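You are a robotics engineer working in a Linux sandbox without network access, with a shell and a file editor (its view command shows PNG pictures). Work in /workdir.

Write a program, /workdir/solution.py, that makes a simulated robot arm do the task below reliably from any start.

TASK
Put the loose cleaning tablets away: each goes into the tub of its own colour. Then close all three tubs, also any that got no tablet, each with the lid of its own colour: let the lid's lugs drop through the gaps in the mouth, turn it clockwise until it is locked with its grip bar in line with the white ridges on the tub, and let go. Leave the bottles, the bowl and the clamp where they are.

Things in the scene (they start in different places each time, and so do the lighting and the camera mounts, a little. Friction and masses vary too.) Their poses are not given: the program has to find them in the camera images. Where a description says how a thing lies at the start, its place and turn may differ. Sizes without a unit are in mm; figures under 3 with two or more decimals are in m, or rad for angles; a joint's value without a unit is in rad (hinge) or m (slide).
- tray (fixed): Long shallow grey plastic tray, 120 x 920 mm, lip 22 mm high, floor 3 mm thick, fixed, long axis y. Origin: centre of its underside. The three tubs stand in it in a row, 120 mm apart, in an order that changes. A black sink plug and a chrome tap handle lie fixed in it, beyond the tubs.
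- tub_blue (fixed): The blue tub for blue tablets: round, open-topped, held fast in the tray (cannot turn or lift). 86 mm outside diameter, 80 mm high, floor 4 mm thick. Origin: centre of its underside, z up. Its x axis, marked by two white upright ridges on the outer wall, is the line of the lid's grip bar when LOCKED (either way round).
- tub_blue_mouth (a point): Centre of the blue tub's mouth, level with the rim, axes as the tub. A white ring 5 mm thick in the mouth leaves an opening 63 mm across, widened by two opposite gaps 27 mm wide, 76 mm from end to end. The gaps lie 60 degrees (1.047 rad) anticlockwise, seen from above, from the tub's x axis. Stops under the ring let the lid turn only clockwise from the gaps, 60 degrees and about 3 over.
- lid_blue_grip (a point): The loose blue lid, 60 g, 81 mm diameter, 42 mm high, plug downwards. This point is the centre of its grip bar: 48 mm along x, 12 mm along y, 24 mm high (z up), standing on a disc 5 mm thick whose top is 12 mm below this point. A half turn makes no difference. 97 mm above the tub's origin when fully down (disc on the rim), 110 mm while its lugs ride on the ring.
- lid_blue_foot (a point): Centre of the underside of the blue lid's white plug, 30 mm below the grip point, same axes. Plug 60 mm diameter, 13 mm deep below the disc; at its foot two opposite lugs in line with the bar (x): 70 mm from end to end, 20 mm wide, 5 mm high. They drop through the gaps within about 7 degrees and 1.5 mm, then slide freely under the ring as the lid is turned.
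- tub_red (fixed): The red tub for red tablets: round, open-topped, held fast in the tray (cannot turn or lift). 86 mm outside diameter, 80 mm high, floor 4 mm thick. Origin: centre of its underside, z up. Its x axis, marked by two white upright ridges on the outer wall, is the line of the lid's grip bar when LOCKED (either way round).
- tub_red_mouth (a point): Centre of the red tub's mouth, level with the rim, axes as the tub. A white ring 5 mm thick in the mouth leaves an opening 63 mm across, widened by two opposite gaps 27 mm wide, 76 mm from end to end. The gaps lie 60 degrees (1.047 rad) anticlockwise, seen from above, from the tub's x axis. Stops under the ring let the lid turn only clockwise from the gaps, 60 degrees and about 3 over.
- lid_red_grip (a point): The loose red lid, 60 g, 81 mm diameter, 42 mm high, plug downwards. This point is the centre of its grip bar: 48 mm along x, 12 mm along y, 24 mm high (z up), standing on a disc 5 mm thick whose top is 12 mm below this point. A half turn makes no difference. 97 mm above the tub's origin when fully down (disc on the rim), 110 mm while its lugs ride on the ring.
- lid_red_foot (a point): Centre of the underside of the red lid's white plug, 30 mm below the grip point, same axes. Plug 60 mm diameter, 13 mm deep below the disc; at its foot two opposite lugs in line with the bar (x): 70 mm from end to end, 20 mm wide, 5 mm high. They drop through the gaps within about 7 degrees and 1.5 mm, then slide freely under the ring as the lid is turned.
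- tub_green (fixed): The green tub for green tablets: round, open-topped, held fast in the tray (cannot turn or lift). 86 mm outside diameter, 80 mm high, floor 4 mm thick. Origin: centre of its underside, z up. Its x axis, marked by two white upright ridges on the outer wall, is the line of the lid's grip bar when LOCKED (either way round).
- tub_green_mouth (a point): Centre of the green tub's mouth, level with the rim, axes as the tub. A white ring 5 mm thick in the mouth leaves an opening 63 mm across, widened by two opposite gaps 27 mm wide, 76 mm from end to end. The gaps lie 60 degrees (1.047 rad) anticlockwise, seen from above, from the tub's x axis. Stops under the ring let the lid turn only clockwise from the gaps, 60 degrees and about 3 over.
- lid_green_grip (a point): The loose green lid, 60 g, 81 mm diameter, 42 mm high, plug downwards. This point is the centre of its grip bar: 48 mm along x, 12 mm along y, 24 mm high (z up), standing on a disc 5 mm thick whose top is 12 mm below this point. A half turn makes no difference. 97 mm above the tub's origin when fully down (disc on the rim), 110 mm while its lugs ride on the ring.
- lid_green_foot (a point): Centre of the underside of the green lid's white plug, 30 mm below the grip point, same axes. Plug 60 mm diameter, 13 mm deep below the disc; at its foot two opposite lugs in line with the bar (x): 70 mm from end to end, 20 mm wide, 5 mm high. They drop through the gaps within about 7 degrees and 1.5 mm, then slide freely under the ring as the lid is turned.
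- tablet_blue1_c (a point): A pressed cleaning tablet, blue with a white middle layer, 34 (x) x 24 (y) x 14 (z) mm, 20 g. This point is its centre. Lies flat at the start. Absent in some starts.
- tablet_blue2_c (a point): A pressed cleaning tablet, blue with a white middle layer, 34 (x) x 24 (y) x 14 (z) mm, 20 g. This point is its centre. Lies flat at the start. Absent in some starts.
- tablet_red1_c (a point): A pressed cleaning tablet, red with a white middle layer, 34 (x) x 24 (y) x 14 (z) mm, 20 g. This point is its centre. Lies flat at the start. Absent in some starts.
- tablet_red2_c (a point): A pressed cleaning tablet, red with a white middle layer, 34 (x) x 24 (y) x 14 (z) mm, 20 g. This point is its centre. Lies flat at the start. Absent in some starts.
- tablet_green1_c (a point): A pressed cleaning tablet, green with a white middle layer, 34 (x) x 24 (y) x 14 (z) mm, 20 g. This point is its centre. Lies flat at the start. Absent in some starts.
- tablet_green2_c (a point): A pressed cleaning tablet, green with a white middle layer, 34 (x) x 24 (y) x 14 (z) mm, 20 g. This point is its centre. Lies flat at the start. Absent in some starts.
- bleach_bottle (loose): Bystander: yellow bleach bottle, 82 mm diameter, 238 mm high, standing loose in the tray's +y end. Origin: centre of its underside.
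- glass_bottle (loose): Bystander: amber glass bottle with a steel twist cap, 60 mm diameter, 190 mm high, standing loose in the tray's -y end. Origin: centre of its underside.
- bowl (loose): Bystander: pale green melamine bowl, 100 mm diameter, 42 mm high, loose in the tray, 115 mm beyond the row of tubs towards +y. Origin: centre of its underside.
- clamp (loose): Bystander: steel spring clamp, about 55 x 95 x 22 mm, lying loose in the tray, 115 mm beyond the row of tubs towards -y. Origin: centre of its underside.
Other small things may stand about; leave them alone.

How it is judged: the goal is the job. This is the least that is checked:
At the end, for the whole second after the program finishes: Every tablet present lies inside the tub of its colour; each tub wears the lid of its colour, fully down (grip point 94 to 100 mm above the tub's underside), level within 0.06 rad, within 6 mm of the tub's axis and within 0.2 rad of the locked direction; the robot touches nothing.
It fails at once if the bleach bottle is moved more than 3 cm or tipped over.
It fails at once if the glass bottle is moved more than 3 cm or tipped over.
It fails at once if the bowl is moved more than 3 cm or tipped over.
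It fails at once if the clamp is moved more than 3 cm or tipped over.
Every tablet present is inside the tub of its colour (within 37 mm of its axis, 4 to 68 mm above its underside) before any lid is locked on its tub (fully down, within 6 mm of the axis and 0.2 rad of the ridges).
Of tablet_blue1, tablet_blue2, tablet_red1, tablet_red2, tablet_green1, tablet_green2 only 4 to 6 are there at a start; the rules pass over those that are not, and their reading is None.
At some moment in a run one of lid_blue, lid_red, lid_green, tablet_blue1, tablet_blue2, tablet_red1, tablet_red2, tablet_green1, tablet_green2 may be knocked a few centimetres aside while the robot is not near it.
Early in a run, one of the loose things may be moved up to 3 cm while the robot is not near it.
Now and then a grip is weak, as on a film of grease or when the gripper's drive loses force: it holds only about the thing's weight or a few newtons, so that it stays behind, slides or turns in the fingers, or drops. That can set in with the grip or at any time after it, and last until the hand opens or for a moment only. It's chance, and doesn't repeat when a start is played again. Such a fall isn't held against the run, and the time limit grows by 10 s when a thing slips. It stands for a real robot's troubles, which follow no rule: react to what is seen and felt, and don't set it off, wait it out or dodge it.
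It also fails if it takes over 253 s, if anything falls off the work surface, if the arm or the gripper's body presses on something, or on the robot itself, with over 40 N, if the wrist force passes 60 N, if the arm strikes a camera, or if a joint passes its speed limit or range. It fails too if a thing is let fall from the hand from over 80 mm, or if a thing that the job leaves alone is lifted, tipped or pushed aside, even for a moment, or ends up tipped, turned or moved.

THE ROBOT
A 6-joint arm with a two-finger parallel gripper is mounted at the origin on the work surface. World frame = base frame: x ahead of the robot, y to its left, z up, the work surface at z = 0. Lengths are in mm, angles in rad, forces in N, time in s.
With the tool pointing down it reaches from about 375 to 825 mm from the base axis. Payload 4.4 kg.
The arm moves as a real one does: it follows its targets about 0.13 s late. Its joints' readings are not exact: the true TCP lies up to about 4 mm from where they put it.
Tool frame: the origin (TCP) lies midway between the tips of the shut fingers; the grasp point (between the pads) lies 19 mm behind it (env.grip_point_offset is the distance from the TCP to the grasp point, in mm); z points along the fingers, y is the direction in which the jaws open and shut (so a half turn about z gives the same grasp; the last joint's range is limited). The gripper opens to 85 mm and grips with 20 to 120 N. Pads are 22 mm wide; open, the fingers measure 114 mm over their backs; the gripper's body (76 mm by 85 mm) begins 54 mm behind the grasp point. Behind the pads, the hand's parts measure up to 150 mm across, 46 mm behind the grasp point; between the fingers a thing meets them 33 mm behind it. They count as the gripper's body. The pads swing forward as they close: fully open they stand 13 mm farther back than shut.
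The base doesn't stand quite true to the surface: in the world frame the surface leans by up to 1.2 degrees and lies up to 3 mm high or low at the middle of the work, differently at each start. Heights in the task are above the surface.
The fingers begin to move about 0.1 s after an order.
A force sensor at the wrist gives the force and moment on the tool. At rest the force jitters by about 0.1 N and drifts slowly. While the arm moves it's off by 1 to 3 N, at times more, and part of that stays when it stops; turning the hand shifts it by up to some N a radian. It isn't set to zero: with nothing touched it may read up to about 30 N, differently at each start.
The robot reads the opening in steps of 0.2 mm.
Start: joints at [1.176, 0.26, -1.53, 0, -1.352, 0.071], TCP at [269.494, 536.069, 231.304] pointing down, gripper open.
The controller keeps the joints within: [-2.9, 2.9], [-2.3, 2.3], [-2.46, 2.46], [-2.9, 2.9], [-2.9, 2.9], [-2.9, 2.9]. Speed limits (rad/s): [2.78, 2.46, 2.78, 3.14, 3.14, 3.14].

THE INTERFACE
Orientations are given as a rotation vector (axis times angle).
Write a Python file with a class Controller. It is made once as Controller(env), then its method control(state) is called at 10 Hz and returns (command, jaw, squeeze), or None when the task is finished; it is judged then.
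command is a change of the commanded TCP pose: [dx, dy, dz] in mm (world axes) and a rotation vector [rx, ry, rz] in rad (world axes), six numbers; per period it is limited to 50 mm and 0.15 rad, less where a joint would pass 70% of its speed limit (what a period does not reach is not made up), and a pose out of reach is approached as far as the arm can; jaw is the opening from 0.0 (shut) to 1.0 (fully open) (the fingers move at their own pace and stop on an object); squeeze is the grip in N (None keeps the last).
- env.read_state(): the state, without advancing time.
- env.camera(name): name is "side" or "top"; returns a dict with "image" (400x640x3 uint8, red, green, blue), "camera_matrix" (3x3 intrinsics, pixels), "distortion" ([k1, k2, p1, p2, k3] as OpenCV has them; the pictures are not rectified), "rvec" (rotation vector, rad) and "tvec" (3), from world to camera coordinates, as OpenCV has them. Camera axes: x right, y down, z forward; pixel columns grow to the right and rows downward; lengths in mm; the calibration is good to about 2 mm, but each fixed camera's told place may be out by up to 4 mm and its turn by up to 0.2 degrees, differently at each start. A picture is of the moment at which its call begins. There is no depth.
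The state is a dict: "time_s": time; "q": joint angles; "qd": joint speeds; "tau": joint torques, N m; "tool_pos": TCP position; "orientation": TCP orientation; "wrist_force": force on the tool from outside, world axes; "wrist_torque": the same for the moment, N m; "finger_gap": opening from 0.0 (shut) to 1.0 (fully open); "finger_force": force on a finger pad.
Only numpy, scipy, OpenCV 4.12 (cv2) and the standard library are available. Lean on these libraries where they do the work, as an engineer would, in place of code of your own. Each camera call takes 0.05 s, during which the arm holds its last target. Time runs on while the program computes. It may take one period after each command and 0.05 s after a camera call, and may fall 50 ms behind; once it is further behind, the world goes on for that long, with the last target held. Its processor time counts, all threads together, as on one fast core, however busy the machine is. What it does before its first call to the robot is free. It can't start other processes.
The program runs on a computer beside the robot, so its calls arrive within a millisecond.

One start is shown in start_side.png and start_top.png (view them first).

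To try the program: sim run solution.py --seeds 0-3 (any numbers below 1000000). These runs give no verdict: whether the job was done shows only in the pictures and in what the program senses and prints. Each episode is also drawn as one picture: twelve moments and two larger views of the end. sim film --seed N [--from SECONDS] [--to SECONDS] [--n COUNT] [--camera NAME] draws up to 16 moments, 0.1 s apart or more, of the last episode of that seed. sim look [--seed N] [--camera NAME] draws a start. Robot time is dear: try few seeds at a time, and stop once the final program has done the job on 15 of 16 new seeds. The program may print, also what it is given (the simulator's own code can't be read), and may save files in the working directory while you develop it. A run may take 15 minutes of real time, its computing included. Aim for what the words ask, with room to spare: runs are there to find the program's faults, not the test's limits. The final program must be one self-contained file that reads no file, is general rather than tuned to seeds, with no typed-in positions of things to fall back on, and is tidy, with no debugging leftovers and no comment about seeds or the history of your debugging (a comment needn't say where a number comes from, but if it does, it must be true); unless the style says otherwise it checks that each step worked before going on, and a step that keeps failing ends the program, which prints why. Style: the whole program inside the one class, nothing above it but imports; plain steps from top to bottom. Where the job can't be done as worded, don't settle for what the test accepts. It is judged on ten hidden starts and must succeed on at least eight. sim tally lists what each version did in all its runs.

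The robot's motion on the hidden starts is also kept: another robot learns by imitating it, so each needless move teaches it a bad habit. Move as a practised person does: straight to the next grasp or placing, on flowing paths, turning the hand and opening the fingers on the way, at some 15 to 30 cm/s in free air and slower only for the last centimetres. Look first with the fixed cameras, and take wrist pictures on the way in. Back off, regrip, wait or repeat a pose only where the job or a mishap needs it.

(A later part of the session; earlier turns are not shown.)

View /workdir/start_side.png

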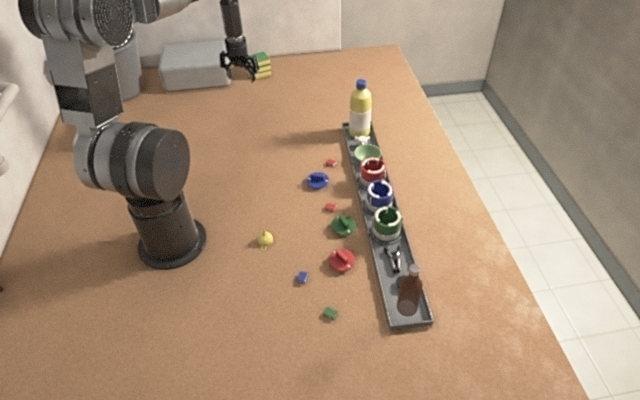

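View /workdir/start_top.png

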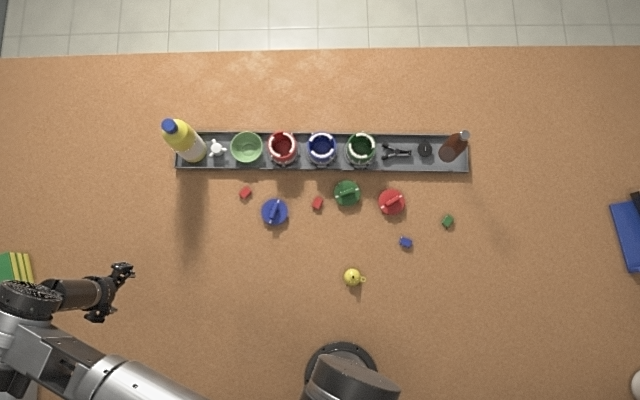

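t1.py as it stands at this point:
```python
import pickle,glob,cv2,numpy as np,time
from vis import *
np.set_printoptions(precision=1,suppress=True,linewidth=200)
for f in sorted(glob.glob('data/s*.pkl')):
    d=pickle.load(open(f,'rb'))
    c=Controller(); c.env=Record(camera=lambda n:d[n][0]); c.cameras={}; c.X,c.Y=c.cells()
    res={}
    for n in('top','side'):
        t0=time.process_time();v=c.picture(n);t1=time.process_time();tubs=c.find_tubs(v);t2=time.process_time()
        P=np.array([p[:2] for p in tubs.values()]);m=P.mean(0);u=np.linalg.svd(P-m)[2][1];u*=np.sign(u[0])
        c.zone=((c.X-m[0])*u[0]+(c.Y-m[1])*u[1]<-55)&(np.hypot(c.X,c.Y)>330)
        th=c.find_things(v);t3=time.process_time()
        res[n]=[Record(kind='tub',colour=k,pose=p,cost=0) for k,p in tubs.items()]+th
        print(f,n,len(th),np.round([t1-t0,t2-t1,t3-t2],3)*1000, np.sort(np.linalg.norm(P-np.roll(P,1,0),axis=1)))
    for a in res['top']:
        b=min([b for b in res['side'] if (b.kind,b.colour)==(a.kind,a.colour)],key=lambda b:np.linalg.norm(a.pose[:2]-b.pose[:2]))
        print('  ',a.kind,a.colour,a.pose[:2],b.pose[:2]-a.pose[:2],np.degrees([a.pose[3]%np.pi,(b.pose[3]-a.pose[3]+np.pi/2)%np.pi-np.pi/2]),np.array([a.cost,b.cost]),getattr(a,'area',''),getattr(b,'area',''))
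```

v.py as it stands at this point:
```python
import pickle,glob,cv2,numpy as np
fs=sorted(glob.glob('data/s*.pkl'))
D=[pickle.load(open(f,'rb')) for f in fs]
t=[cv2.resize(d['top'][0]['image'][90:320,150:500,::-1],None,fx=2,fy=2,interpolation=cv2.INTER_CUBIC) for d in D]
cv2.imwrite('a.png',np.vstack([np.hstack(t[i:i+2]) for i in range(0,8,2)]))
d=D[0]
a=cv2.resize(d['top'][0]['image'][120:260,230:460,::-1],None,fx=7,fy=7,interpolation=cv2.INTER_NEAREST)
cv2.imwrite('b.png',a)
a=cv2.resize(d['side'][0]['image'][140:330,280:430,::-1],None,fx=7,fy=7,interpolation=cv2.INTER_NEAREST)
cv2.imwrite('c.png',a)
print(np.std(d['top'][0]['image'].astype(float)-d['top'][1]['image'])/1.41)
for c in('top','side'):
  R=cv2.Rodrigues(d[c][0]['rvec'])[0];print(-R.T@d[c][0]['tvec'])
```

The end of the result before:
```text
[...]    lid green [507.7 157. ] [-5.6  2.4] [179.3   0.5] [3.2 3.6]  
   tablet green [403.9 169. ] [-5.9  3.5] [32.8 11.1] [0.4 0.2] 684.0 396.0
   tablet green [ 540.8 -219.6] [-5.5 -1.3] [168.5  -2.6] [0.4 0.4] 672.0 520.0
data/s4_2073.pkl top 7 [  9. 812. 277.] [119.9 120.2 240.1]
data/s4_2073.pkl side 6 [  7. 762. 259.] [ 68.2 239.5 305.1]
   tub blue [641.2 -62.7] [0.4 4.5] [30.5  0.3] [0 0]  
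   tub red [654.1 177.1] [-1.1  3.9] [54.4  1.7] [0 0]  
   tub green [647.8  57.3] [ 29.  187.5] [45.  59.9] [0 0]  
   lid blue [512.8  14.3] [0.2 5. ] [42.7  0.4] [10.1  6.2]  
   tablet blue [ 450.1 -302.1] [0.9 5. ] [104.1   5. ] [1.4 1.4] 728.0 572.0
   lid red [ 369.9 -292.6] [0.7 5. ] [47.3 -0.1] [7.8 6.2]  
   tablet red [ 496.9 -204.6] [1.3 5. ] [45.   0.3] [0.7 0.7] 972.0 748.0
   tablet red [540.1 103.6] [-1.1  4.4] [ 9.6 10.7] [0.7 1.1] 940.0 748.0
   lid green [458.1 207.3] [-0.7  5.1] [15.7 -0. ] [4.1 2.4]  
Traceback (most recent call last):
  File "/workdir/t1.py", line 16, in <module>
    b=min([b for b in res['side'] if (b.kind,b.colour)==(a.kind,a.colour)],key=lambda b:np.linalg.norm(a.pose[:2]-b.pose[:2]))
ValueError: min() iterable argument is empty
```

```bash
cd /workdir; cat > solution.py <<'E'
from types import SimpleNamespace as Record

import cv2
import numpy as np
from scipy.optimize import least_squares
from scipy.spatial.transform import Rotation


class Controller:
    COLOURS = ("blue", "red", "green")
    RIM = 83.0
    GRID = 2.0
    AREA = (200.0, 860.0, -600.0, 600.0)
    UP = np.array([0.0, 0.0, 1.0])
    DOWN = Rotation.from_rotvec([np.pi, 0, 0])

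    class Failure(Exception):
        pass

    def __init__(self, env):
        cv2.setNumThreads(1)
        self.env = env
        x0, x1, y0, y1 = self.AREA
        self.X, self.Y = np.mgrid[x0:x1:self.GRID, y0:y1:self.GRID]
        self.cameras = {}
        self.things = []
        self.closed = []
        self.jaw, self.squeeze, self.speed = 85.0, 40.0, 0.0
        self.floor_fit = np.zeros(3)
        self.floor_doubt = np.diag([3.0, 0.005, 0.005]) ** 2
        self.steps = self.job()

    def control(self, state):
        self.state = state
        try:
            return next(self.steps, None)
        except self.Failure as why:
            print("Stopped:", why)
            return None

    def note(self, *a):
        pass

    def job(self):
        self.survey()
        while self.loose("tablet"):
            tablet = min(self.loose("tablet"), key=lambda t: np.linalg.norm(t.pose[:2] - self.pos[:2]))
            yield from self.stow(tablet)
            self.look("side")
        while self.loose("lid"):
            lid = min(self.loose("lid"), key=lambda t: np.linalg.norm(t.pose[:2] - self.pos[:2]))
            yield from self.close(lid)
            self.look("side")
        yield from self.follow([self.pos + 40 * self.UP])

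    def loose(self, kind):
        return [t for t in self.things if t.kind == kind]

    def nearest_yaw(self, yaw, place, then=0.0):
        options = yaw + np.pi * np.arange(-3, 4)
        bearing = np.arctan2(place[1], place[0])
        options = options[(np.abs(options - bearing) < 2.6) & (np.abs(options + then - bearing) < 2.6)]
        return options[np.argmin(np.abs(options - self.yaw))]

    def gate(self, tub, place, distance):
        d = place[:2] - tub[:2]
        angle = np.clip(np.arctan2(d @ self.along, d @ self.front), -0.6, 0.6)
        return tub[:2] + distance * (self.front + np.tan(angle) * self.along)

    def stow(self, tablet):
        self.things = [t for t in self.things if t is not tablet]
        xy = tablet.pose[:2]
        yaw = self.nearest_yaw(tablet.pose[3], xy)
        z = self.floor(xy)
        cruise = self.floor(self.pos) + self.RIM + 30
        way = [[*self.pos[:2], cruise]] if self.pos[2] < cruise else []
        self.note("approach", tablet, z)
        yield from self.follow(way + [[*xy, cruise], [*xy, z + 14]], yaw, jaw=48, end_speed=15)
        touched = yield from self.feel([*xy, z - 14], 12)
        self.note("touch", touched, self.tcp())
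        self.learn_floor(xy, self.tcp()[2] + 3)
        yield from self.follow([[*xy, self.floor(xy) + 3]])
        yield from self.grip(40)
        self.note("gripped", self.gap())
        tub = self.tubs[tablet.colour]
        rim = self.floor(tub) + self.RIM
        yield from self.follow([[*xy, z + 70], [*self.gate(tub, xy, 75), rim + 20], [*tub[:2], rim + 20], [*tub[:2], rim + 6]], end_speed=30)
        self.note("over", self.tcp(), tub)
        touched = yield from self.feel([*tub[:2], rim - 22], 30)
        self.note("in", touched, self.gap(), self.tcp()[2] - rim)
        self.jaw = self.gap() + 5
        yield from self.wait(4)

    def close(self, lid):
        self.things = [t for t in self.things if t is not lid]
        xy, tub = lid.pose[:2], self.tubs[lid.colour]
        yaw = self.nearest_yaw(lid.pose[3], xy)
        z = self.floor(xy)
        cruise = self.floor(self.pos) + self.RIM + 50
        self.note("approach", lid, z)
        yield from self.follow([[*self.pos[:2], cruise], [*xy, cruise], [*xy, z + 46]], yaw, jaw=40, end_speed=40)
        touched = yield from self.feel([*xy, z + 23], 40)
        yield from self.grip(60)
        hang = self.tcp()[2] - z
        self.note("gripped", self.gap(), hang)
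        rim = self.floor(tub) + self.RIM + hang
        yaw = self.nearest_yaw(tub[3], tub, -1.1)
        gate = self.gate(tub, xy, 100)
        yield from self.follow([[*xy, z + hang + 70], [*gate, rim + 14]], yaw)
        yield from self.wait(3)
        view = self.picture("side")
        tcp = self.tcp()
        pose, cost = self.fit_lid(view, lid.colour, np.array([*tcp[:2], tcp[2] - hang - self.floor(tub), yaw, 0, 0]), False)
        off = pose[:2] - tcp[:2]
        self.note("held", pose, tcp, off, cost)
        xy = tub[:2] - off
        yield from self.follow([[*xy, rim + 14], [*xy, rim + 6]])
        yield from self.wait(3)
        self.note("hover", self.tcp(), self.pos, tub, hang, self.floor(tub))
        touched = yield from self.feel([*xy, rim - 20], 10)
        yield from self.wait(3)
        self.note("landed", touched, self.tcp(), self.tcp()[2] - rim)
        if self.tcp()[2] - rim < -7:
            self.pos = self.pos + 0.5 * self.UP
            for k in range(21):
                yield self.order(self.pos, self.yaw - np.pi / 60)
                if np.linalg.norm(self.state["wrist_force"] - self.rest) > 30:
                    break
            yield from self.wait(3)
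            self.note("turned", self.tcp())
        self.jaw = 30
        yield from self.wait(5)

    # ---- moving
    def tcp(self):
        return self.lean.inv().apply(self.state["tool_pos"] - self.origin)

    def gap(self):
        return 85.0 * self.state["finger_gap"]

    def floor(self, place):
        return self.floor_fit @ [1, *(place[:2] - self.middle)]

    def learn_floor(self, place, height):
        row = np.array([1, *(place[:2] - self.middle)])
        gain = self.floor_doubt @ row / (row @ self.floor_doubt @ row + 0.4 ** 2)
        self.floor_fit += gain * (height - self.floor(place))
        self.floor_doubt -= np.outer(gain, row @ self.floor_doubt)

    def order(self, pos, yaw):
        self.pos, self.yaw = np.array(pos, float), yaw
        place = self.lean.apply(self.pos) + self.origin
        turn = self.lean * Rotation.from_rotvec(yaw * self.UP) * self.DOWN
        command = np.concatenate([place - self.sent[0], (turn * self.sent[1].inv()).as_rotvec()])
        self.sent = place, turn
        return command, float(np.clip(self.jaw / 85.0, 0, 1)), self.squeeze

    def wait(self, ticks):
        self.speed = 0.0
        for _ in range(ticks):
            yield self.order(self.pos, self.yaw)

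    def grip(self, force):
        self.jaw, self.squeeze = 0.0, force
        yield from self.wait(2)
        for _ in range(20):
            before = self.gap()
            yield from self.wait(1)
            if abs(self.gap() - before) < 0.3:
                break

    def feel(self, goal, speed):
        self.rest = self.state["wrist_force"]
        while (distance := np.linalg.norm(goal - self.pos)) > 0.01:
            yield self.order(self.pos + (goal - self.pos) * min(1, 0.1 * speed / distance), self.yaw)
            if (self.state["wrist_force"] - self.rest)[2] > 6:
                self.pos[2] = self.tcp()[2]
                self.speed = 0
                return True
        self.speed = 0
        return False

    def follow(self, points, yaw=None, jaw=None, end_speed=0.0):
        points = np.array([self.pos, *points], float)
        curve, t = [points[:1]], np.linspace(0, 1, 16)[:, None]
        for i in range(1, len(points) - 1):
            back, on = points[i - 1] - points[i], points[i + 1] - points[i]
            a = back * min(0.5, 60 / (np.linalg.norm(back) + 1e-6))
            b = on * min(0.5, 60 / (np.linalg.norm(on) + 1e-6))
            curve.append(points[i] + a * (1 - t) ** 2 + b * t ** 2)
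        curve = np.vstack(curve + [points[-1:]])
        run = np.r_[0, np.cumsum(np.linalg.norm(np.diff(curve, axis=0), axis=1) + 1e-6)]
        s = np.linspace(0, run[-1], int(run[-1] / 2) + 4)
        ds = s[1]
        curve = np.column_stack([np.interp(s, run, c) for c in curve.T])
        turn = 0.0 if yaw is None else yaw - self.yaw
        share = np.clip((s - 0.08 * s[-1]) / (0.75 * s[-1]), 0, 1)
        yaws = self.yaw + turn * share ** 2 * (3 - 2 * share)
        bend = np.linalg.norm(np.gradient(np.gradient(curve, ds, axis=0), ds, axis=0), axis=1)
        v = np.minimum(np.minimum(270, np.sqrt(900 / (bend + 1e-6))), 1.25 / (np.abs(np.gradient(yaws, ds)) + 1e-6))
        v[0], v[-1] = self.speed, end_speed
        v = np.sqrt(np.min(v[None] ** 2 + 2 * 600 * np.abs(s[:, None] - s[None]), axis=1))
        times = np.r_[0, np.cumsum(2 * ds / (v[1:] + v[:-1] + 1e-6))]
        count = int(np.ceil(times[-1] / 0.1))
        for now in np.linspace(0, times[-1], count + 1)[1:]:
            pos = np.array([np.interp(now, times, c) for c in curve.T])
            if jaw is not None and np.linalg.norm(pos[:2] - points[0, :2]) > 10:
                self.jaw = jaw
            self.speed = np.interp(now, times, v)
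            yield self.order(pos, np.interp(now, times, yaws))

    # ---- seeing
    def survey(self):
        top, side = self.picture("top"), self.picture("side")
        self.tubs = self.find_tubs(top)
        self.mark_zone()
        found = []
        for view, tubs in ((top, self.tubs), (side, self.find_tubs(side, self.tubs))):
            found.append([Record(kind="tub", colour=c, pose=p) for c, p in tubs.items()] + self.find_things(view, []))
        self.register(*found)
        self.tubs = {t.colour: t.pose for t in found[0] if t.kind == "tub"}
        self.things = [t for t in found[0] if t.kind != "tub"]
        self.mark_zone()
        self.middle = np.mean([t.pose[:2] for t in self.things], 0)
        self.sent = self.state["tool_pos"], Rotation.from_rotvec(self.state["orientation"])
        self.pos = self.tcp()
        x_axis = (self.lean.inv() * self.sent[1]).apply([1, 0, 0])
        self.yaw = np.arctan2(x_axis[1], x_axis[0])

    def mark_zone(self):
        places = np.array([p[:2] for p in self.tubs.values()])
        self.row = places.mean(0)
        self.along = np.linalg.svd(places - self.row)[2][0]
        self.along *= np.sign(self.along[1])
        self.front = np.array([-self.along[1], self.along[0]])
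        ahead = (self.X - self.row[0]) * self.front[0] + (self.Y - self.row[1]) * self.front[1]
        reach = np.hypot(self.X, self.Y)
        self.zone = (ahead > 56) & (reach > 325) & (reach < 825)

    def register(self, in_top, in_side):
        cams = [self.cameras["top"], self.cameras["side"]]
        level = {"tub": 0.0, "lid": 18.0, "tablet": 12.0}
        noise = {"tub": 0.15, "lid": 0.2, "tablet": 0.5}
        pairs = []
        for a in in_top:
            near = [b for b in in_side if (b.kind, b.colour) == (a.kind, a.colour)
                    and np.linalg.norm(a.pose[:2] - b.pose[:2]) < 28]
            if len(near) == 1:
                pairs.append((a, near[0]))
        def point(t):
            return t.pose[:3] + level[t.kind] * self.UP
        pixels = [self.project(cam, [point(pair[k]) for pair in pairs]) for k, cam in enumerate(cams)]
        heights = np.array([point(a)[2] for a, _ in pairs])
        sigma = np.array([noise[a.kind] for a, _ in pairs])[:, None]
        pivot = np.array([*np.mean([a.pose[:2] for a, _ in pairs], 0), 0])
        spread = np.array(([2.2] * 3 + [0.0016] * 3) * 2 + [0.011, 0.011, 2.0])
        def unpack(p):
            p = p * spread
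            lean = Rotation.from_rotvec([p[12], p[13], 0])
            origin = pivot + p[14] * self.UP - lean.apply(pivot)
            return lean, origin, [Record(K=c.K, dist=c.dist, maps={}, at=lean.inv().apply(c.at + d[:3] - origin),
                                         R=c.R @ (Rotation.from_rotvec(d[3:]) * lean).as_matrix())
                                  for c, d in zip(cams, (p[:6], p[6:12]))]
        def residual(p):
            top, side = unpack(p)[2]
            error = (self.project(side, self.lift(top, pixels[0], heights)) - pixels[1]) / sigma
            return np.concatenate([(error / (1 + (error / 2) ** 2) ** 0.25).ravel(), p])
        best = least_squares(residual, np.zeros(15))
        self.lean, self.origin, (top, side) = unpack(best.x)
        self.note("register", best.x * spread, best.fun[:-15].reshape(-1, 2) * sigma)
        for t in in_top:
            t.pose[:2] = self.lift(top, self.project(cams[0], [point(t)]), point(t)[2])[0, :2]
        for (a, b), pixel in zip(pairs, pixels[1]):
            if a.kind == "tub":
                a.pose[:2] = self.lift(side, pixel[None], self.RIM)[0, :2]
        self.cameras = {"top": top, "side": side}

    def look(self, name):
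        view = self.picture(name)
        kept = [t for t in self.things if not self.has_gone(view, t)]
        new = self.find_things(view, kept)
        self.note("look", name, len(self.things), len(kept), new)
        self.things = kept + new

    def has_gone(self, view, thing):
        half = {"lid": (26, 26), "tablet": (13, 8)}[thing.kind]
        x, y = np.meshgrid(np.linspace(-half[0], half[0], 7), np.linspace(-half[1], half[1], 7))
        points = np.column_stack([x.ravel(), y.ravel(), np.full(49, {"lid": 18.0, "tablet": 14.0}[thing.kind])])
        points = Rotation.from_euler("ZYX", thing.pose[3:]).apply(points) + thing.pose[:3]
        u, v = np.rint(self.project(view.cam, points)).astype(int).T
        return view.bare[np.clip(v, 0, view.bare.shape[0] - 1), np.clip(u, 0, view.bare.shape[1] - 1)].mean() > 0.1

    def picture(self, name):
        self.state = self.env.read_state()
        shot = self.env.camera(name)
        if name not in self.cameras:
            turn = cv2.Rodrigues(np.asarray(shot["rvec"], float))[0]
            self.cameras[name] = Record(K=shot["camera_matrix"], dist=shot["distortion"], R=turn,
                                        at=-turn.T @ shot["tvec"], maps={})
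        r, g, b = cv2.split(shot["image"].astype(np.float32))
        total = r + g + b + 15
        tint = r - 2 * g + b
        tint -= np.median((tint / total)[::8, ::8]) * total
        masks = {"red": (tint > 0.11 * total) & (r - b > 0.13 * total),
                 "green": (tint < -0.1 * total) & (g - r > 0.005 * total),
                 "blue": b - np.maximum(r, g) > 0.035 * total}
        bare = (np.abs(tint) < 0.05 * total) & (r - b > 0.11 * total)
        return Record(cam=self.cameras[name], tint=tint, white=np.minimum(np.minimum(r, g), b), bare=bare, masks=masks)

    @staticmethod
    def project(cam, points):
        p = (np.asarray(points, float) - cam.at) @ cam.R.T
        p = p[..., :2] / p[..., 2:]
        r2 = (p * p).sum(-1, keepdims=True)
        p = p * (1 + r2 * (cam.dist[0] + r2 * (cam.dist[1] + r2 * cam.dist[4])))
        return p * np.diag(cam.K)[:2] + cam.K[:2, 2]

    @staticmethod
    def rays(cam, pixels):
        flat = cv2.undistortPoints(pixels.reshape(-1, 1, 2).astype(float), cam.K, cam.dist).reshape(pixels.shape)
        return flat @ cam.R[:2] + cam.R[2]

    def lift(self, cam, pixels, heights):
        rays = self.rays(cam, pixels)
        return cam.at + rays * ((heights - cam.at[2]) / rays[:, 2])[:, None]

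    def from_above(self, view, layer, height):
        if height not in view.cam.maps:
            points = np.dstack([self.X, self.Y, np.full_like(self.X, height)])
            view.cam.maps[height] = self.project(view.cam, points).astype(np.float32)
        return cv2.remap(layer.astype(np.float32), view.cam.maps[height], None, cv2.INTER_LINEAR)

    def window(self, view, centre, radius):
        cam = view.cam
        u, v = np.rint(self.project(cam, centre)).astype(int)
        n = int(radius * cam.K[0, 0] / np.linalg.norm(centre - cam.at)) + 2
        rows, cols = view.white.shape
        box = np.s_[max(v - n, 0):min(v + n + 1, rows), max(u - n, 0):min(u + n + 1, cols)]
        return box, self.rays(cam, np.dstack(np.mgrid[box][::-1]))

    @staticmethod
    def slicer(cam, rays, pose):
        turn = Rotation.from_euler("ZYX", pose[3:6]).as_matrix()
        eye, d = (cam.at - pose[:3]) @ turn, rays @ turn
        sx, sy = d[..., 0] / d[..., 2], d[..., 1] / d[..., 2]
        def cut(*levels):
            depth = np.array(levels)[:, None, None] - eye[2]
            return eye[0] + depth * sx, eye[1] + depth * sy
        return cut

    @staticmethod
    def cover(distance):
        return np.clip(0.5 - distance.min(0) / 3.5, 0, 1)

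    @staticmethod
    def blur(layer, sigma):
        return cv2.GaussianBlur(layer, (0, 0), sigma, borderType=cv2.BORDER_REPLICATE)

    @staticmethod
    def misfit(seen, layers, weight):
        A = np.stack([(layer * weight).ravel() for layer in layers], 1)
        y = (seen * weight).ravel()
        gain = np.linalg.solve(A.T @ A + 1e-3 * np.eye(len(layers)), A.T @ y)
        return y - A @ gain

    def ring_shape(self, x, y):
        r = np.hypot(x, y)
        return np.maximum(np.maximum(31.5 - r, r - 38), 13.5 - np.abs(y))

    def solve(self, residual, pose, free):
        pose = np.array(pose, float)
        unit = np.array([1, 1, 1, 0.03, 0.03, 0.03])[free]
        def moved(step):
            new = pose.copy()
            new[free] += step * unit
            return new
        best = least_squares(lambda step: residual(moved(step - 10)), np.full(len(free), 10.0), diff_step=0.02,
                             loss="soft_l1", f_scale=0.2, xtol=2e-3, ftol=1e-3, max_nfev=12)
        return moved(best.x - 10), best.cost

    def fit_mouth(self, view, pose):
        box, rays = self.window(view, pose[:3], 50)
        seen = view.white[box] / np.percentile(view.white[box], 97)
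        for _ in range(2):
            x, y = self.slicer(view.cam, rays, pose)(0)
            weight = self.cover(np.hypot(x, y) - 41.5)
            def residual(p):
                x, y = self.slicer(view.cam, rays, p)(0, -2.5, -5)
                ring = self.ring_shape(x, y)
                inside = self.cover(np.hypot(x, y)[:1] - 38)
                top = self.cover(ring[:1])
                face = (self.cover(ring) - top) * inside
                return self.misfit(seen, [self.blur(l, 0.55) for l in (top, face, inside)] + [np.ones_like(top)], weight)
            pose, cost = self.solve(residual, pose, [0, 1, 3])
        return pose, cost

    def find_tubs(self, view, guesses=None):
        white = self.from_above(view, view.white, self.RIM)
        x, y = np.mgrid[-44:45:self.GRID, -44:45:self.GRID]
        disc = np.hypot(x, y) < 42
        def match(a):
            ring = self.cover(self.ring_shape(x * np.cos(a) + y * np.sin(a), y * np.cos(a) - x * np.sin(a))[None])
            return cv2.filter2D(white, -1, ((ring - ring[disc].mean()) * disc).astype(np.float32))
        angles = [p[3] for p in guesses.values()] if guesses else np.arange(0, np.pi, np.pi / 10)
        scores = np.array([match(a) for a in angles])
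        tubs = {}
        for colour in self.COLOURS:
            if guesses:
                likely = np.hypot(self.X - guesses[colour][0], self.Y - guesses[colour][1]) < 28
            else:
                likely = cv2.blur(self.from_above(view, view.masks[colour], self.RIM), (17, 17)) > 0.6
            k, i, j = np.unravel_index(np.argmax(scores * likely), scores.shape)
            yaw = guesses[colour][3] if guesses else angles[k]
            tubs[colour] = self.fit_mouth(view, np.array([self.X[i, j], self.Y[i, j], self.RIM, yaw, 0, 0]))[0]
        return tubs

    MARK = (32.0, 5.0, 2.0)
    def lid_layers(self, cut):
        x, y = cut(18, 13)
        disc = self.cover(np.hypot(x, y) - 40.5)
        face = self.cover(np.hypot(x[:1], y[:1]) - 37.5)
        marks = self.cover(np.maximum(np.abs(np.abs(x[:1]) - self.MARK[0]) - self.MARK[1], np.abs(y[:1]) - self.MARK[2]))
        x, y = cut(18, 24, 30, 36, 42)
        bar = self.cover(np.maximum(np.abs(x) - 24, np.abs(y) - 6))
        return np.maximum(disc, bar), face * (1 - bar), marks * (1 - bar)

    def strength(self, view, colour, box):
        tint = view.tint[box] * (-1 if colour == "green" else 1)
        own = view.masks[colour][box]
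        other = np.any([view.masks[c][box] for c in self.COLOURS if c != colour], 0)
        return tint / (np.percentile(tint[own], 60) if own.any() else 100), 1.0 - cv2.dilate(other.astype(np.uint8), np.ones((3, 3)))

    def fit_lid(self, view, colour, pose, search=True):
        box, rays = self.window(view, pose[:3] + [0, 0, 20], 56)
        seen, weight = self.strength(view, colour, box)
        white = view.white[box]
        white = (white - cv2.medianBlur(white, 5)) / (np.median(white[view.masks[colour][box]]) + 20)
        def residual(p):
            body, face, marks = self.lid_layers(self.slicer(view.cam, rays, p))
            outline = self.misfit(seen, [self.blur(body - marks, 1.3)], weight)
            spots = self.blur(marks, 0.55)
            return np.concatenate([outline, 1.5 * (white * (white > 0) * inner - 1.0 * spots * inner).ravel()])
        inner = 0
        pose = self.solve(residual, pose, [0, 1])[0]
        x, y = self.slicer(view.cam, rays, pose)(18)
        inner = self.cover(np.hypot(x, y) - 39)
        if search:
            turned = [pose + [0, 0, 0, a, 0, 0] for a in np.arange(0, np.pi, np.pi / 20)]
            pose = min(turned, key=lambda p: np.sum(residual(p) ** 2))
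        return self.solve(residual, pose, [0, 1, 3] if search else [0, 1])

    def fit_tablet(self, view, colour, pose, ignore, size=(34, 24, 14)):
        box, rays = self.window(view, pose[:3] + [0, 0, 10], 28)
        seen, weight = self.strength(view, colour, box)
        for lid in ignore:
            weight = weight * (self.blur(self.lid_layers(self.slicer(view.cam, rays, lid))[0], 1.3) < 0.1)
        def residual(p):
            x, y = self.slicer(view.cam, rays, p)(*np.linspace(size[2], 0, 4))
            d = np.maximum(np.abs(x) - size[0] / 2, np.abs(y) - size[1] / 2)
            top = self.cover(d[:1])
            return self.misfit(seen, [self.blur(0.6 * top + 0.4 * self.cover(d), 1.3)], weight)
        turned = [pose + [0, 0, 0, a, 0, 0] for a in np.arange(0, np.pi, np.pi / 4)]
        pose = min(turned, key=lambda p: np.sum(residual(p) ** 2))
        return self.solve(residual, pose, [0, 1, 3])

    def find_things(self, view, known):
        things = []
        for colour in self.COLOURS:
            mask = ((self.from_above(view, view.masks[colour], 16) > 0.5) & self.zone).astype(np.uint8)
            def erase(t):
                centre = np.rint((t.pose[:2] - self.AREA[::2]) / self.GRID).astype(int)[::-1]
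                cv2.circle(mask, centre, 24 if t.kind == "lid" else 12, 0, -1)
            lids = [t.pose for t in known if (t.kind, t.colour) == ("lid", colour)]
            for t in known:
                if t.colour == colour:
                    erase(t)
            solid = cv2.blur(mask.astype(np.float32), (31, 31))
            i = np.unravel_index(np.argmax(solid), solid.shape)
            if solid[i] > 0.65:
                pose, cost = self.fit_lid(view, colour, np.array([self.X[i], self.Y[i], 0, 0, 0, 0]))
                things.append(Record(kind="lid", colour=colour, pose=pose, cost=cost))
                lids = [pose]
                erase(things[-1])
            count, labels, stats, centres = cv2.connectedComponentsWithStats(mask)
            for k in range(1, count):
                area = stats[k, 4] * self.GRID ** 2
                if area > 200:
                    i = tuple(np.rint(centres[k][::-1]).astype(int))
                    pose, cost = self.fit_tablet(view, colour, np.array([self.X[i], self.Y[i], 0, 0, 0, 0]), lids)
                    things.append(Record(kind="tablet", colour=colour, pose=pose, cost=cost, area=area))
        return things
E
cat > t1.py <<'E'
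import pickle,glob,cv2,numpy as np,time
from solution import *
np.set_printoptions(precision=2,suppress=True,linewidth=200)
for f in sorted(glob.glob('data/s*.pkl')):
    d=pickle.load(open(f,'rb'))
    k=[0]
    c=Controller(Record(camera=lambda n:d[n][k[0]],read_state=lambda:d['state']))
    c.note=lambda *a:print('  ',*[x.T if isinstance(x,np.ndarray) else x for x in a])
    t0=time.process_time();c.survey();t1=time.process_time()
    k[0]=1;c.look('side');c.look('top');t2=time.process_time();c.look('side');t3=time.process_time()
    print(f,len(c.things),t1-t0,t3-t2,np.degrees(c.lean.as_rotvec()))
E
OMP_NUM_THREADS=1 python3 t1.py
cat > devtail.py <<'E'


import pickle, os, time
np.set_printoptions(precision=2, suppress=True, linewidth=200)
Base = Controller
class Controller(Base):
    def __init__(s, env):
        s.log = dict(states=[], shots=[], notes=[]); s.real = env; s.name = 'logs/%d.pkl' % (time.time() * 1000 % 1e10)
        Base.__init__(s, Record(camera=s.cam, read_state=env.read_state, grip_point_offset=env.grip_point_offset))
    def cam(s, n, tag=''):
        st = s.real.read_state(); d = s.real.camera(n); s.log['shots'].append((n, st, d, tag)); return d
    def note(s, *a):
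        print('%.1f' % s.state['time_s'], *a); s.log['notes'].append((s.state['time_s'], [x.copy() if isinstance(x, np.ndarray) else vars(x).copy() if isinstance(x, Record) else x for x in a]))
        if a[0] in EXTRA: s.cam('side', a[0]); s.cam('top', a[0])
    def control(s, st):
        t0 = time.process_time()
        try:
            r = Base.control(s, st)
        except Exception:
            import traceback; print(traceback.format_exc()); r = None
        s.log['states'].append((st, getattr(s, 'sent', [None])[0], getattr(s, 'yaw', 0), s.jaw, time.process_time() - t0))
        if r is None or len(s.log['states']) % 2000 == 0:
            s.cam('side', 'end'); s.cam('top', 'end')
            pickle.dump(s.log, open(s.name, 'wb')); print(s.name)
        return r
E
mkdir -p logs; (cat solution.py devtail.py; echo "EXTRA=('gripped','over','held','hover','landed','turned')") > dev.py
```

```text
   register [ 0.98 -1.75  0.45  0.    0.    0.   -0.96  1.74  1.19 -0.   -0.   -0.    0.    0.02 -1.36] [[-0.04  0.01 -0.02 -0.11  0.14  0.01  0.01  0.06  0.1   0.07]
 [ 0.08 -0.13 -0.01  0.18  0.24  0.1  -0.02 -0.03 -0.14 -0.15]]
   look side 7 7 []
   look top 7 7 []
   look side 7 7 []
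data/s0_879.pkl 7 2.8690776099999997 0.02464798600000062 [0.19 0.91 0.  ]
   register [ 0.17  0.06 -1.61  0.    0.   -0.   -0.17 -0.06  1.62 -0.   -0.    0.    0.   -0.01 -0.01] [[ 0.2   0.12 -0.04 -0.22  0.12 -0.34  0.02 -0.01 -0.05  0.08]
 [ 0.    0.02  0.01  0.05  0.06 -0.09  0.09 -0.12 -0.01 -0.24]]
   look side 7 7 []
   look top 7 7 []
   look side 7 7 []
data/s1_884.pkl 7 2.2716666969999997 0.02899374100000074 [ 0.11 -0.84  0.  ]
   register [-0.22  0.83 -1.2  -0.   -0.   -0.    0.23 -0.82  0.5   0.   -0.    0.    0.01 -0.01  0.58] [[ 0.13  0.09 -0.02 -0.   -0.06  0.14 -0.21  0.01  0.06 -0.21  0.07]
 [-0.04  0.09 -0.04  0.15  0.14  0.15 -0.06 -0.15  0.01 -0.09 -0.13]]
   look side 8 8 []
   look top 8 8 []
   look side 8 8 []
data/s2_882.pkl 8 1.9633063770000003 0.023736141000000543 [ 0.71 -0.62  0.  ]
   register [-1.26  0.46 -1.06 -0.   -0.   -0.    1.26 -0.46  0.68  0.    0.    0.    0.01 -0.    0.32] [[ 0.01  0.03  0.08  0.03 -0.02  0.24 -0.08 -0.02 -0.15  0.01 -0.05]
 [ 0.03 -0.05  0.01  0.06 -0.01  0.11  0.03 -0.02 -0.08  0.13 -0.25]]
   look side 8 8 []
   look top 8 8 []
   look side 8 8 []
data/s3_880.pkl 8 1.7874047749999988 0.02585650900000047 [ 0.66 -0.06  0.  ]
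   register [ 0.43  1.01 -0.58 -0.    0.   -0.   -0.43 -1.01 -0.1   0.   -0.    0.   -0.    0.01  0.56] [[-0.07  0.13  0.02 -0.09 -0.06 -0.03 -0.25  0.19 -0.01  0.41]
 [ 0.04 -0.08 -0.02  0.08  0.07 -0.01  0.1  -0.07  0.04  0.07]]
   look side 7 7 []
   look top 7 7 []
   look side 7 7 []
data/s4_2073.pkl 7 1.9599097270000012 0.03435841499999981 [-0.02  0.38  0.  ]
   register [ 0.3  -0.5   1.55  0.    0.   -0.   -0.31  0.5  -1.39  0.   -0.    0.    0.02 -0.   -0.13] [[ 0.01 -0.03 -0.06 -0.11  0.36  0.19 -0.04  0.05 -0.05  0.2   0.21  0.16]
 [ 0.09  0.02 -0.06  0.02  0.3   0.47  0.03 -0.22 -0.02 -0.15 -0.06 -0.16]]
   look side 9 9 []
   look top 9 9 []
   look side 9 9 []
data/s5_2076.pkl 9 1.7699279380000004 0.025098180000000525 [ 0.96 -0.16  0.  ]
   register [-0.55  0.83 -0.62 -0.   -0.    0.    0.56 -0.82 -0.21  0.    0.    0.    0.01 -0.01  0.69] [[-0.01  0.08  0.02  0.   -0.03  0.32 -0.17  0.1  -0.06 -0.06 -0.  ]
 [-0.1   0.15 -0.02 -0.04  0.03  0.16  0.01 -0.   -0.3   0.04 -0.08]]
   look side 8 8 []
   look top 8 8 []
   look side 8 8 []
data/s6_2082.pkl 8 1.4886032940000007 0.026433086000000827 [ 0.82 -0.65  0.  ]
   register [ 0.66  0.97 -0.15 -0.    0.    0.   -0.67 -0.97 -0.52  0.   -0.   -0.   -0.    0.01  0.55] [[ 0.08 -0.07  0.01 -0.07 -0.11 -0.04 -0.06  0.03  0.1   0.13]
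 [ 0.02 -0.08 -0.01  0.1   0.3   0.05 -0.15  0.03 -0.03 -0.17]]
   look side 7 7 []
   look top 7 7 []
   look side 7 7 []
data/s7_2079.pkl 7 1.6328290219999992 0.027707038000002626 [-0.02  0.6   0.  ]
```

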